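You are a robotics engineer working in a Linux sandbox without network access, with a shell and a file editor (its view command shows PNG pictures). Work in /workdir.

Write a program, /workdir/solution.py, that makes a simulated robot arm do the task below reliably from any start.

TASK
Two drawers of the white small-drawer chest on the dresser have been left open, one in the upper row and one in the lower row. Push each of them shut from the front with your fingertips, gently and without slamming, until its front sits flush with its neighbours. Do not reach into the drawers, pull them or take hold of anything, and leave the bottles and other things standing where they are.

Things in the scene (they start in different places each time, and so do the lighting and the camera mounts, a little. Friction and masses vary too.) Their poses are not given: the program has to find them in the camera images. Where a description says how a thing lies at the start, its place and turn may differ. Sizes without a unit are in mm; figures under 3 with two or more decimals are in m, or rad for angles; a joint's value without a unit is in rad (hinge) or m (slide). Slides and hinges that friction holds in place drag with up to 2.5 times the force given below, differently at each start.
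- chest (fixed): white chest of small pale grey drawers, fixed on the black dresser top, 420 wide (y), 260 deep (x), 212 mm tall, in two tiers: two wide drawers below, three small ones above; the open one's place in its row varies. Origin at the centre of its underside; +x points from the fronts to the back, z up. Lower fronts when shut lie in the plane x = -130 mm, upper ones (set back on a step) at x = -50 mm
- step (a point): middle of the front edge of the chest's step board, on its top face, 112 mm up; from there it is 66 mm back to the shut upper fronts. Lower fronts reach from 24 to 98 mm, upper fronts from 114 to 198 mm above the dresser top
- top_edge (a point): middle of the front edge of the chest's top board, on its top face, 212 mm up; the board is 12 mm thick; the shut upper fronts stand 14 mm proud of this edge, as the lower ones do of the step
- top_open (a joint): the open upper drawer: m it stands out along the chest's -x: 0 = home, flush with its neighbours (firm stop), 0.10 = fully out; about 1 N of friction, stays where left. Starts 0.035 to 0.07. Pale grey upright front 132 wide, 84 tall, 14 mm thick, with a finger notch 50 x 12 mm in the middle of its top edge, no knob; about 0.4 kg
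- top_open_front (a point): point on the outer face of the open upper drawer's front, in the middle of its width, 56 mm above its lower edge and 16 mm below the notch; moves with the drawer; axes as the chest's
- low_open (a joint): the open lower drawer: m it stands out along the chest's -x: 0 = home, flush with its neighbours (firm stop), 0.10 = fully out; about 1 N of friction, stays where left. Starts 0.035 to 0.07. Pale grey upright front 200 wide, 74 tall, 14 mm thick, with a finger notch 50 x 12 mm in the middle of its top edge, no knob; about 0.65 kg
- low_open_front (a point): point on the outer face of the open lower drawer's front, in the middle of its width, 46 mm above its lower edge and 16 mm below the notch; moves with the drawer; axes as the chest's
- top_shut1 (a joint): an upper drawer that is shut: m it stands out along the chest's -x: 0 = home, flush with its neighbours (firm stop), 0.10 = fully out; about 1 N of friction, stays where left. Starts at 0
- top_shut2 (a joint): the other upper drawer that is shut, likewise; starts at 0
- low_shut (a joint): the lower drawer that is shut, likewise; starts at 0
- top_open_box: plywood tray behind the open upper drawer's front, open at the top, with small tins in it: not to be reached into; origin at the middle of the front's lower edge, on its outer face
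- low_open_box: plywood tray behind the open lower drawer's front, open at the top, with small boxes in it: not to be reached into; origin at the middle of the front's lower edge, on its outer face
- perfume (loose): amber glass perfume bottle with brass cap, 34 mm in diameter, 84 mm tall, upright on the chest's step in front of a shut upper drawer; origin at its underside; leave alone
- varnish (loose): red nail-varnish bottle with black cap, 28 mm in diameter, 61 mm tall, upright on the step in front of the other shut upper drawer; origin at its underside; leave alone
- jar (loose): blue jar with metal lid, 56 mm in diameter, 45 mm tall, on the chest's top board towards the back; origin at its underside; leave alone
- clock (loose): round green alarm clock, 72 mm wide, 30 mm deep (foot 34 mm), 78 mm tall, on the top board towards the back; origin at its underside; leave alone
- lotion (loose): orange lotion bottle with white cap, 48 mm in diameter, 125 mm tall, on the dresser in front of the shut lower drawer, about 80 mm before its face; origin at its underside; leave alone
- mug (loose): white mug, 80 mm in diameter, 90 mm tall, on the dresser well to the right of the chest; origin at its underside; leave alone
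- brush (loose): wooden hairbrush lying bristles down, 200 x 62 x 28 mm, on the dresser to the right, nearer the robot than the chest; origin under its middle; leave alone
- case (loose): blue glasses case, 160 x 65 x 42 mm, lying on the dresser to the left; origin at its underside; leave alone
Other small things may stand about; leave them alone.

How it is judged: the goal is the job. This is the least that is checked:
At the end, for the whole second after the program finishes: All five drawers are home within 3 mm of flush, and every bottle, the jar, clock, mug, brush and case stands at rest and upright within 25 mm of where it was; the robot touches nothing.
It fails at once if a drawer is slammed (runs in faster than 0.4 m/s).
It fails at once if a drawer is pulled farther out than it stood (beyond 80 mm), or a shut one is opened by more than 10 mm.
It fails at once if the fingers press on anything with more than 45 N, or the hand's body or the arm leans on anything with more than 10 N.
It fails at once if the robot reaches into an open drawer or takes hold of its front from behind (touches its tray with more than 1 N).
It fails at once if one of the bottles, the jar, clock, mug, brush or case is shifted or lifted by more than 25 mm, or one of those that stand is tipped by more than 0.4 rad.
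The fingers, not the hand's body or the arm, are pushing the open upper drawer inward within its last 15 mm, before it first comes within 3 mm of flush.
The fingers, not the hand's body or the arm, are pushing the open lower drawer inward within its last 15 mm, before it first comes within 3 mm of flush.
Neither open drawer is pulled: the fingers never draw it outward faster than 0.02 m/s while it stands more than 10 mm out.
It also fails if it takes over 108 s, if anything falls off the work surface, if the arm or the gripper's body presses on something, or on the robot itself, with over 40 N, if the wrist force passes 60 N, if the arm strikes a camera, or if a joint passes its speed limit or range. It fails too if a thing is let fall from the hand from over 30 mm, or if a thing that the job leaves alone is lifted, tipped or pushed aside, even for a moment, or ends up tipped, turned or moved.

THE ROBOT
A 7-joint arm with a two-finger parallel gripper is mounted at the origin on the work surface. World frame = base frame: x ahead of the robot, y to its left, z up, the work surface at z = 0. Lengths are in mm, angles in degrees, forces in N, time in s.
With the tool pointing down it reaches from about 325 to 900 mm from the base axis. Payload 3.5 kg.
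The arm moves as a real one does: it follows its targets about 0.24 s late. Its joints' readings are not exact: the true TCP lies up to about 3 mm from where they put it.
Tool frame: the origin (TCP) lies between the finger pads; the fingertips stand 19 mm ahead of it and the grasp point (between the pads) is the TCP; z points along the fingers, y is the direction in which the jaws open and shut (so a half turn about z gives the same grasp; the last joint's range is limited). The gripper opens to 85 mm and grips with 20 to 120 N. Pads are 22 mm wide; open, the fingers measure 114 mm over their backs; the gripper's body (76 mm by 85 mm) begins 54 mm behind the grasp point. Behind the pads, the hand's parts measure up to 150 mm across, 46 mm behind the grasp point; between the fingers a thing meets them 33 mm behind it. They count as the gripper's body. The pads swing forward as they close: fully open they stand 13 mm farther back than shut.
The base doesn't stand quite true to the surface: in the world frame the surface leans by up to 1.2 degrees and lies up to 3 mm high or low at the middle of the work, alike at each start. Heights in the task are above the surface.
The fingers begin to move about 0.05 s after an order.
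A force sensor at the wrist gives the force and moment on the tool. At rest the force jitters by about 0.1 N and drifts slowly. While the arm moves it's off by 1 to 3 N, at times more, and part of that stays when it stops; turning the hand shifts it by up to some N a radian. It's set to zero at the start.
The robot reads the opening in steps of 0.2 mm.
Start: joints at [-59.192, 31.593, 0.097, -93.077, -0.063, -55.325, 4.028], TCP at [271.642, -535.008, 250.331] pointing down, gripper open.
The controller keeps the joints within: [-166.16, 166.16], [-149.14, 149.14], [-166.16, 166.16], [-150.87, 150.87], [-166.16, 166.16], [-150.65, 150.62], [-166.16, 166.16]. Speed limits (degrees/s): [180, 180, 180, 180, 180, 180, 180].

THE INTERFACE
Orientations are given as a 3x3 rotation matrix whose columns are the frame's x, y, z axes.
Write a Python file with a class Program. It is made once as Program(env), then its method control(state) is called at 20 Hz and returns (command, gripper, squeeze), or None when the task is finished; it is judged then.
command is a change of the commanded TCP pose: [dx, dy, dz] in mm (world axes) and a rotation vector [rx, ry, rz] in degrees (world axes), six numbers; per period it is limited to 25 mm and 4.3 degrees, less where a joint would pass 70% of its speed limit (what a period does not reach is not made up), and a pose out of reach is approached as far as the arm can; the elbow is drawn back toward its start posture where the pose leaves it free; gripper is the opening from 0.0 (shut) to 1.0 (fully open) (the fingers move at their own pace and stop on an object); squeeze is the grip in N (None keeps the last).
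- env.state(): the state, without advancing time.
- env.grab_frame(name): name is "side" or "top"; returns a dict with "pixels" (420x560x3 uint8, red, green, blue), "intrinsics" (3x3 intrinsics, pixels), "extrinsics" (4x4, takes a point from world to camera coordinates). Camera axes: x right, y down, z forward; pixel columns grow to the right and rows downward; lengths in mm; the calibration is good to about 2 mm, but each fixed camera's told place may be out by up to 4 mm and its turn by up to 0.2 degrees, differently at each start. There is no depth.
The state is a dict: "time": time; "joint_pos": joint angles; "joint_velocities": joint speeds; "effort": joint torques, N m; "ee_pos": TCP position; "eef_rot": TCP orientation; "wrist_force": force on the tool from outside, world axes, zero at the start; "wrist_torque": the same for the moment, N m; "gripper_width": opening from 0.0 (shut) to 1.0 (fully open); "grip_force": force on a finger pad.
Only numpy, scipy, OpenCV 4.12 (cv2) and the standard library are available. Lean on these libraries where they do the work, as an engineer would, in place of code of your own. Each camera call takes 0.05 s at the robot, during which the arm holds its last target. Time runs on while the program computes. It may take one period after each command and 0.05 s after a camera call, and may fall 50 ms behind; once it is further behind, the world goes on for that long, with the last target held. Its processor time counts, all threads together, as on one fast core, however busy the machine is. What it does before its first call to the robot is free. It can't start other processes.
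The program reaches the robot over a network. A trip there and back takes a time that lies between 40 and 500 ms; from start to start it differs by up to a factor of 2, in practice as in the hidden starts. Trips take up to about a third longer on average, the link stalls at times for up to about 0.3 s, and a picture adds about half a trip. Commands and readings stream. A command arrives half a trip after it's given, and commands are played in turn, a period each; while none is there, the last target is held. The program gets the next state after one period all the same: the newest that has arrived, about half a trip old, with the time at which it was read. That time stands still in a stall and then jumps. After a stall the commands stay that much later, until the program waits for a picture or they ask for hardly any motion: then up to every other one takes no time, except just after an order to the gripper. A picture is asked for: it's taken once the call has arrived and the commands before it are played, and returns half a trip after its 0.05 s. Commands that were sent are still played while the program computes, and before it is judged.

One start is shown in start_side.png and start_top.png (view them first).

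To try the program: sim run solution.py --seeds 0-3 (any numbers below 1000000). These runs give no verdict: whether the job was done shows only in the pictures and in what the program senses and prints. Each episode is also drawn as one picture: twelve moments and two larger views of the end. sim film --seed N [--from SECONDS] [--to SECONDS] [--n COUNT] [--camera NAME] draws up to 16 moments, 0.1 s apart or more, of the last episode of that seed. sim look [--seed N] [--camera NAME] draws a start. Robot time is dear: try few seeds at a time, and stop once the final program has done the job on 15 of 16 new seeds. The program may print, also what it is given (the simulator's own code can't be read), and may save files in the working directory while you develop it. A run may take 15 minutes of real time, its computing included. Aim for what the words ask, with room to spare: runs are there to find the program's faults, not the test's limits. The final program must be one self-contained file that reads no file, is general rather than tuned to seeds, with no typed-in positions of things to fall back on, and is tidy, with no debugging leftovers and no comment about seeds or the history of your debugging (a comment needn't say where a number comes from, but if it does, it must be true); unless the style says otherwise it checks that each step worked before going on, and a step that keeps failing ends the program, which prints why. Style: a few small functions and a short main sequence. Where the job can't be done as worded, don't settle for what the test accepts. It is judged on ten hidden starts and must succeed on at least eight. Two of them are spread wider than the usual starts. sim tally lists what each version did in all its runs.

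View /workdir/start_side.png

View /workdir/start_top.png

```bash
cd /workdir; ls -la; sim --help; sim run --help; sim look --help; sim film --help; nproc; python3 -c "import cv2,scipy;print(cv2.__version__,scipy.__version__)"
```

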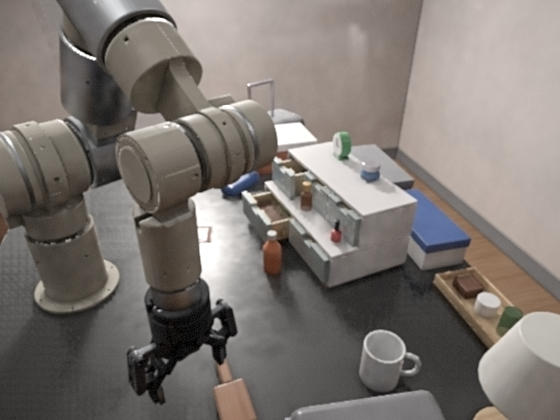

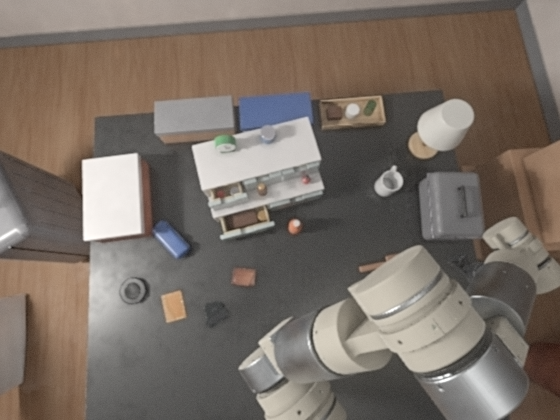

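```text
total 624
drwxr-xr-x  3 agent agent   4096 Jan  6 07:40 .
drwxr-xr-x 23 root  root    4096 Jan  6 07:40 ..
drwxr-xr-x  2 agent agent   4096 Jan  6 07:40 pics
-rw-r--r--  1 agent agent 308316 Jan  1  1970 start_side.png
-rw-r--r--  1 agent agent 313053 Jan  1  1970 start_top.png
usage: sim [-h] {run,look,film,tally} ...

positional arguments:
  {run,look,film,tally}

options:
  -h, --help            show this help message and exit
usage: sim run [-h] [--seeds SEEDS] [--film] program

positional arguments:
  program

options:
  -h, --help     show this help message and exit
  --seeds SEEDS
  --film
usage: sim look [-h] [--seed SEED] [--camera CAMERA]

options:
  -h, --help       show this help message and exit
  --seed SEED
  --camera CAMERA
usage: sim film [-h] [--seed SEED] [--from START] [--to STOP] [--n N]
                [--camera CAMERA]

options:
  -h, --help       show this help message and exit
  --seed SEED
  --from START
  --to STOP
  --n N
  --camera CAMERA
4
4.12.0 1.16.1
```

```bash
cd /workdir; for s in 0 1 2 3 4 5; do sim look --seed $s; done; ls -la pics; sim tally
```

```bash
cd /workdir; python3 -c "
import cv2,numpy as np
a=cv2.imread('start_side.png')[110:310,220:440];b=cv2.imread('start_top.png')[90:290,160:380]
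cv2.imwrite('/tmp/z.png',np.hstack([cv2.resize(x,None,fx=4,fy=4,interpolation=cv2.INTER_CUBIC) for x in (a,b)]))"
```

View /tmp/z.png

```text
picture: /workdir/pics/look_1.png
picture: /workdir/pics/look_2.png
picture: /workdir/pics/look_3.png
picture: /workdir/pics/look_4.png
picture: /workdir/pics/look_5.png
picture: /workdir/pics/look_6.png
total 1800
drwxr-xr-x 2 agent agent   4096 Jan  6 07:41 .
drwxr-xr-x 3 agent agent   4096 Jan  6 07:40 ..
-rw-r--r-- 1 agent agent 305851 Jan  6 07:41 look_1.png
-rw-r--r-- 1 agent agent 304694 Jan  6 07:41 look_2.png
-rw-r--r-- 1 agent agent 305651 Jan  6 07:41 look_3.png
-rw-r--r-- 1 agent agent 304357 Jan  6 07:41 look_4.png
-rw-r--r-- 1 agent agent 301987 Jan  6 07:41 look_5.png
-rw-r--r-- 1 agent agent 302017 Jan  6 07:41 look_6.png
no runs yet
```

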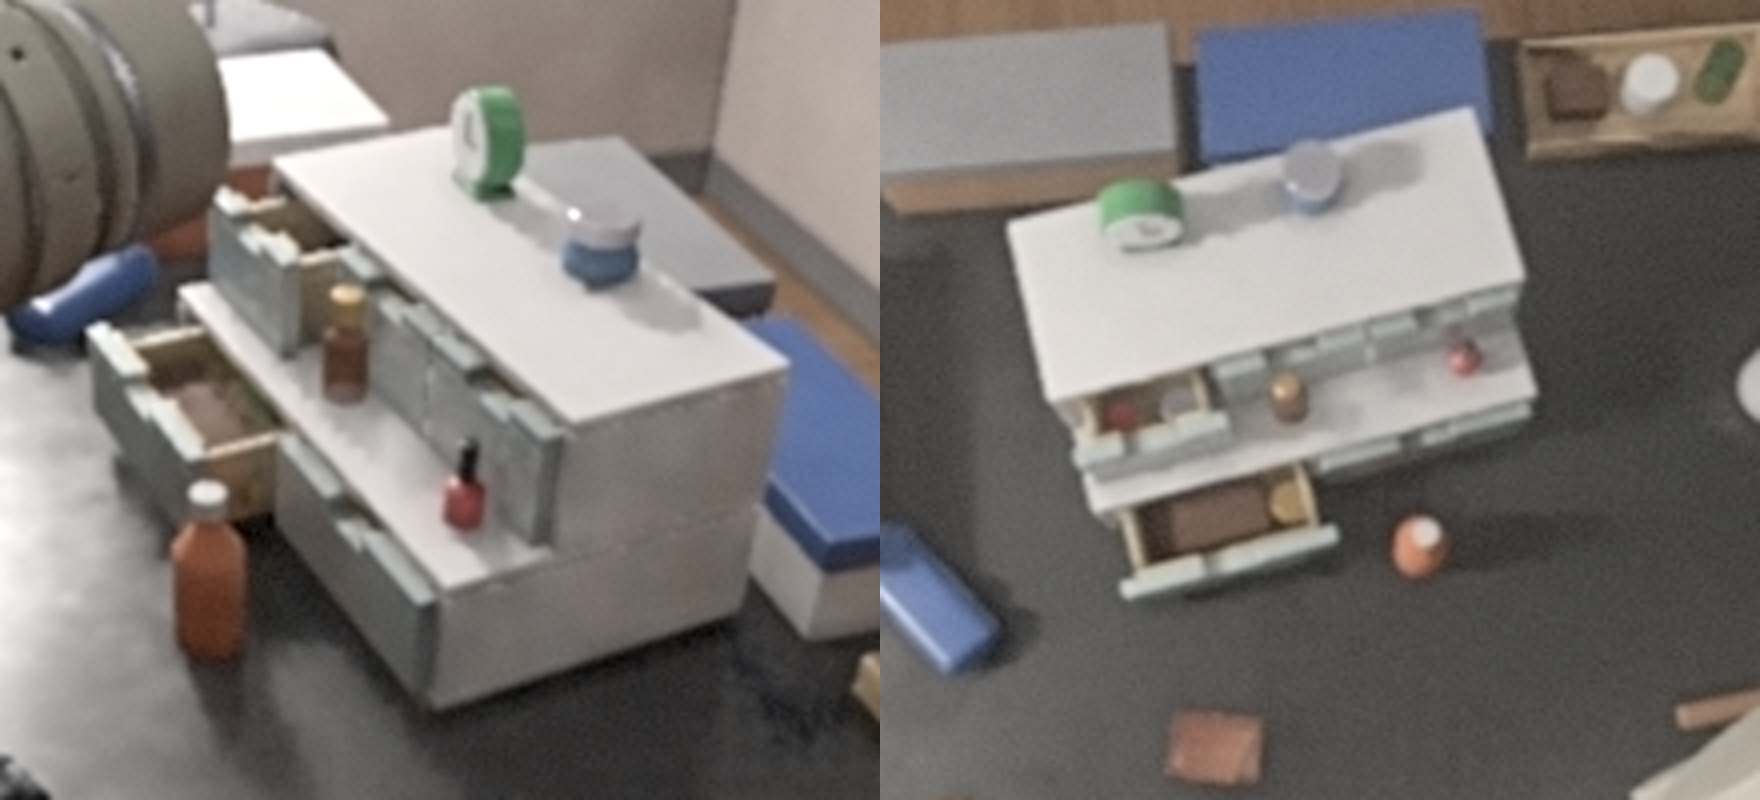

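```bash
cd /workdir; for s in 0 1 2 3 4 5 6 7 8 9 10 11; do sim look --seed $s --camera top; done; python3 -c "
import cv2,numpy as np
print(cv2.imread('pics/look_1.png').shape)
I=[cv2.imread(f'pics/look_{i}.png') for i in range(1,7)]
cv2.imwrite('/tmp/a.png',np.vstack([np.hstack(I[:3]),np.hstack(I[3:])]))
I=[cv2.imread(f'pics/look_{i}.png') for i in range(7,19)]
cv2.imwrite('/tmp/b.png',np.vstack([np.hstack(I[k:k+3]) for k in (0,3,6,9)]))
"
```

View /tmp/a.png

View /tmp/b.png

```text
picture: /workdir/pics/look_7.png
picture: /workdir/pics/look_8.png
picture: /workdir/pics/look_9.png
picture: /workdir/pics/look_10.png
picture: /workdir/pics/look_11.png
picture: /workdir/pics/look_12.png
picture: /workdir/pics/look_13.png
picture: /workdir/pics/look_14.png
picture: /workdir/pics/look_15.png
picture: /workdir/pics/look_16.png
picture: /workdir/pics/look_17.png
picture: /workdir/pics/look_18.png
(420, 560, 3)
```

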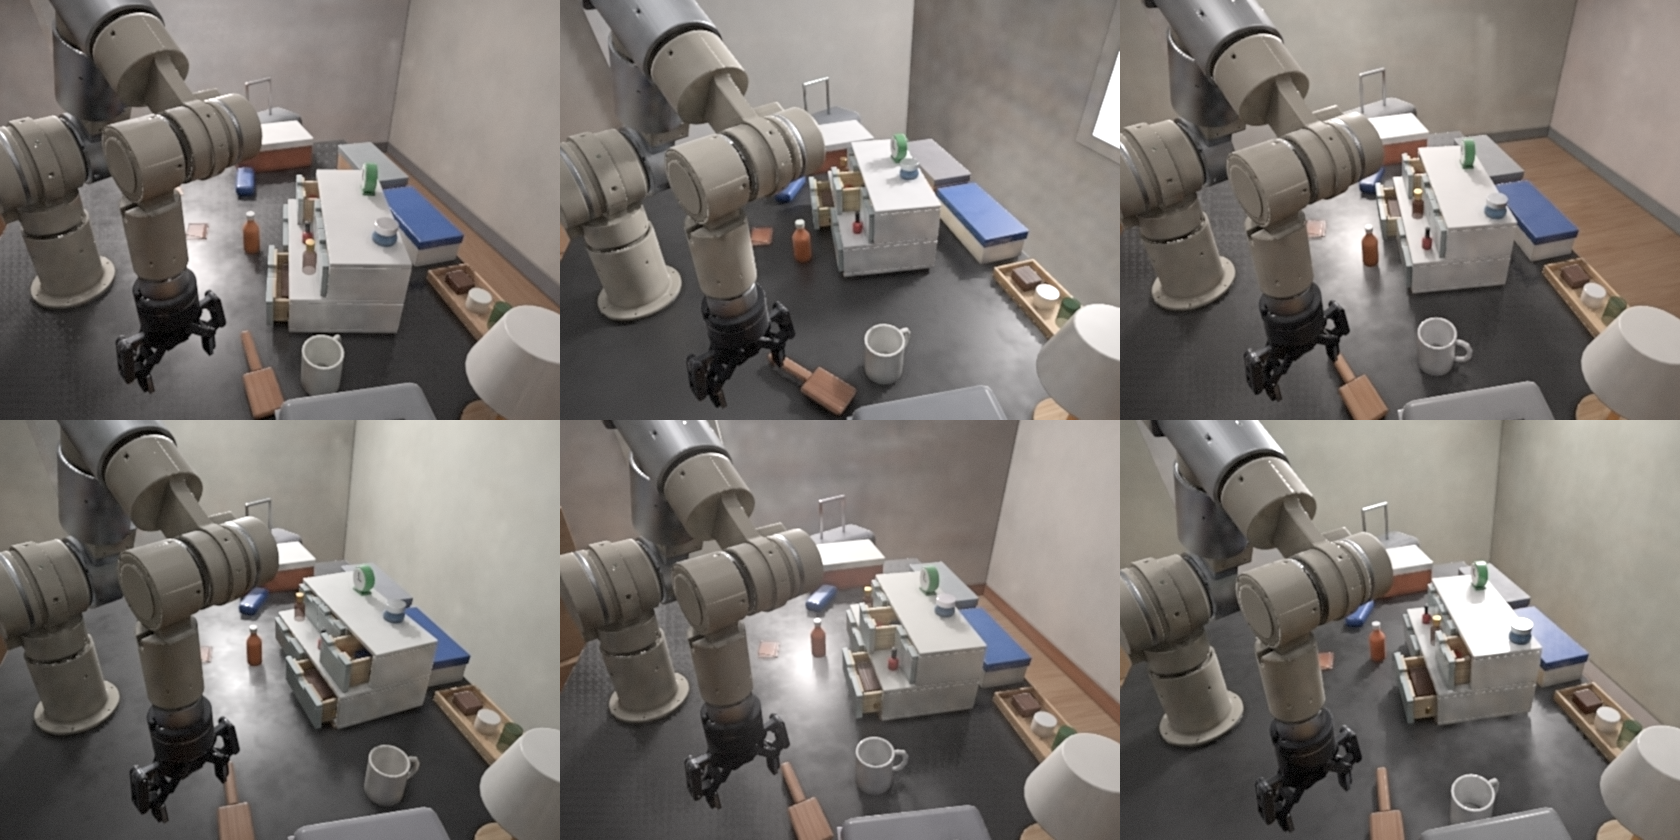

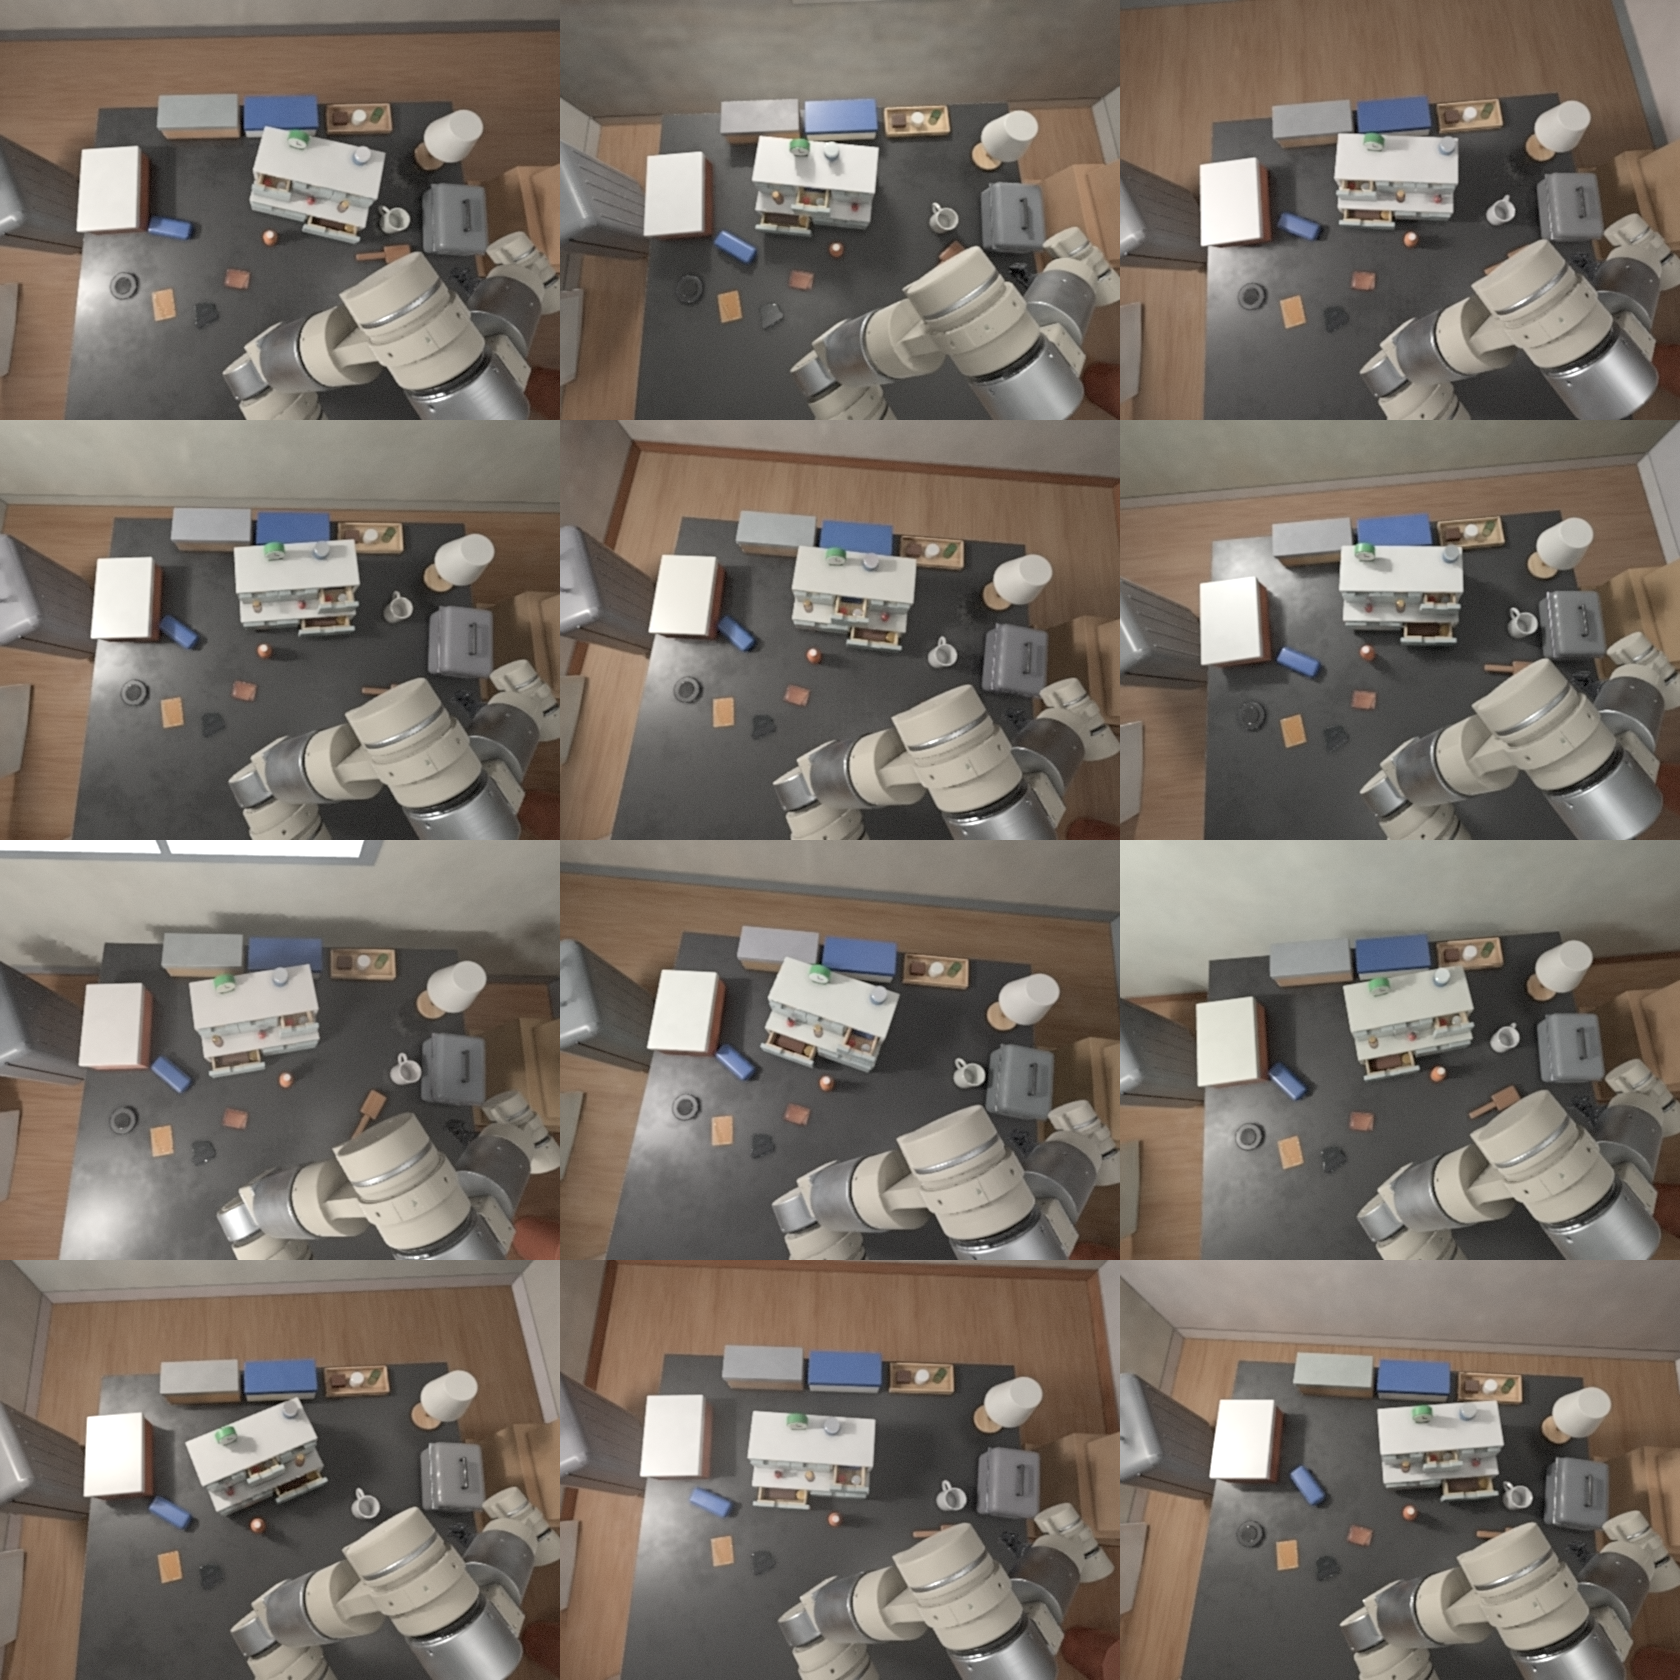

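```bash
cd /workdir; mkdir -p dev/data; cat > dev/cap.py <<'E'
import pickle, time, os
class Program:
    def __init__(s, env):
        s.env=env
    def control(s, st):
        d={n:s.env.grab_frame(n) for n in ("top","side")}
        d['state']=st
        k=len(os.listdir('/workdir/dev/data'))
        pickle.dump(d,open(f'/workdir/dev/data/{time.time():.3f}.pkl','wb'))
        print(st, s.env.state()['time'])
        for n in ("top","side"): print(d[n]['intrinsics'],d[n]['extrinsics'])
        return None
E
time sim run dev/cap.py --seeds 0-1; ls dev/data
```

```text
seed 0: ran (2.48 s)
  peaks (forces smoothed over 0.04 s; joint_speed as a share of its limit): {'wrist_N': 0.17, 'joint_speed': 0.0}
  printed:
    {'time': 0.0, 'joint_pos': array([-5.91933870e+01,  3.15938145e+01,  1.93435270e-01, -9.33910025e+01,
            5.41154094e-03, -5.53231669e+01,  4.02896713e+00]), 'joint_velocities': array([-0.1805462 , -0.01778366, -0.13084017,  0.00455172, -0.0037817 ,
            0.03129693,  0.00408182]), 'effort': array([-5.62103039e-01, -7.00171235e+01, -5.93053001e+00,  1.69529648e+01,
           -1.23333301e+00, -1.13912173e-01,  1.98456697e-02]), 'ee_pos': array([ 271.27298623, -531.98180783,  248.36044914]), 'eef_rot': array([[ 0.45335742, -0.89132803, -0.00118177],
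           [-0.89131191, -0.45335659,  0.00555689],
           [-0.00548877, -0.00146593, -0.99998386]]), 'wrist_force': array([0., 0., 0.]), 'wrist_torque': array([-0.00206259, -0.00133416, -0.00310246]), 'grip_force': 0.0, 'gripper_width': 0.9990632318501169} 1.0083
    [[327.67069368   0.         277.98046695]
     [  0.         327.67069368 208.65132659]
     [  0.           0.           1.        ]] [[-2.29347474e-02 -9.99736905e-01 -3.43656278e-04  1.22515555e+01]
     [-9.72710002e-01  2.23941143e-02 -2.30941022e-01  5.80674479e+02]
     [ 2.30887958e-01 -4.96229610e-03 -9.72967690e-01  1.14800056e+03]
     [ 0.00000000e+00  0.00000000e+00  0.00000000e+00  1.00000000e+00]]
    [[415.63680555   0.         285.72426625]
     [  0.         415.63680555 208.71676499]
     [  0.           0.           1.        ]] [[ 9.66150366e-01 -2.57374143e-01  1.76641066e-02 -5.50807039e+02]
     [-1.22067964e-01 -5.16400544e-01 -8.47602436e-01  1.88343973e+02]
     [ 2.27272705e-01  8.16755183e-01 -5.30337712e-01  1.08521047e+03]
     [ 0.00000000e+00  0.00000000e+00  0.00000000e+00  1.00000000e+00]]
seed 1: ran (2.43 s)
  peaks (forces smoothed over 0.04 s; joint_speed as a share of its limit): {'wrist_N': 0.17, 'joint_speed': 0.0}
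  printed:
    {'time': 0.0, 'joint_pos': array([-5.91927085e+01,  3.15944363e+01,  1.92489039e-01, -9.33916779e+01,
            5.60320942e-03, -5.53213722e+01,  4.02762602e+00]), 'joint_velocities': array([-0.17313455,  0.00103928, -0.03414076,  0.0483987 ,  0.00258051,
           -0.00717533,  0.0186026 ]), 'effort': array([-5.59223849e-01, -6.99956996e+01, -5.92023076e+00,  1.69784676e+01,
           -1.21424887e+00, -1.05683891e-01,  1.95102289e-02]), 'ee_pos': array([ 271.27225331, -531.98303635,  248.35134332]), 'eef_rot': array([[ 0.45337455, -0.89131931, -0.00118233],
           [-0.89130325, -0.45337374,  0.00554645],
           [-0.0054797 , -0.0014608 , -0.99998392]]), 'wrist_force': array([0., 0., 0.]), 'wrist_torque': array([ 0.00306153, -0.00700465,  0.0020724 ]), 'grip_force': 0.0, 'gripper_width': 0.9990632318501169} 0.9583
    [[327.67069368   0.         277.98046695]
     [  0.         327.67069368 208.65132659]
     [  0.           0.           1.        ]] [[-3.87845296e-02 -9.99223627e-01 -6.92123220e-03  3.46543869e+01]
     [-9.70427504e-01  3.93165243e-02 -2.38169416e-01  5.79150951e+02]
     [ 2.38256626e-01 -2.52073467e-03 -9.71198963e-01  1.16906981e+03]
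     [ 0.00000000e+00  0.00000000e+00  0.00000000e+00  1.00000000e+00]]
    [[415.63680555   0.         285.72426625]
     [  0.         415.63680555 208.71676499]
     [  0.           0.           1.        ]] [[ 9.61437165e-01 -2.74656123e-01 -1.42335080e-02 -5.36894431e+02]
     [-1.60158908e-01 -5.17063933e-01 -8.40829361e-01  2.13759704e+02]
     [ 2.23579298e-01  8.10684220e-01 -5.41113106e-01  1.08470686e+03]
     [ 0.00000000e+00  0.00000000e+00  0.00000000e+00  1.00000000e+00]]
2 run
1799221336.761.pkl
1799221336.900.pkl

real	0m3.295s
user	0m0.027s
sys	0m0.004s
```

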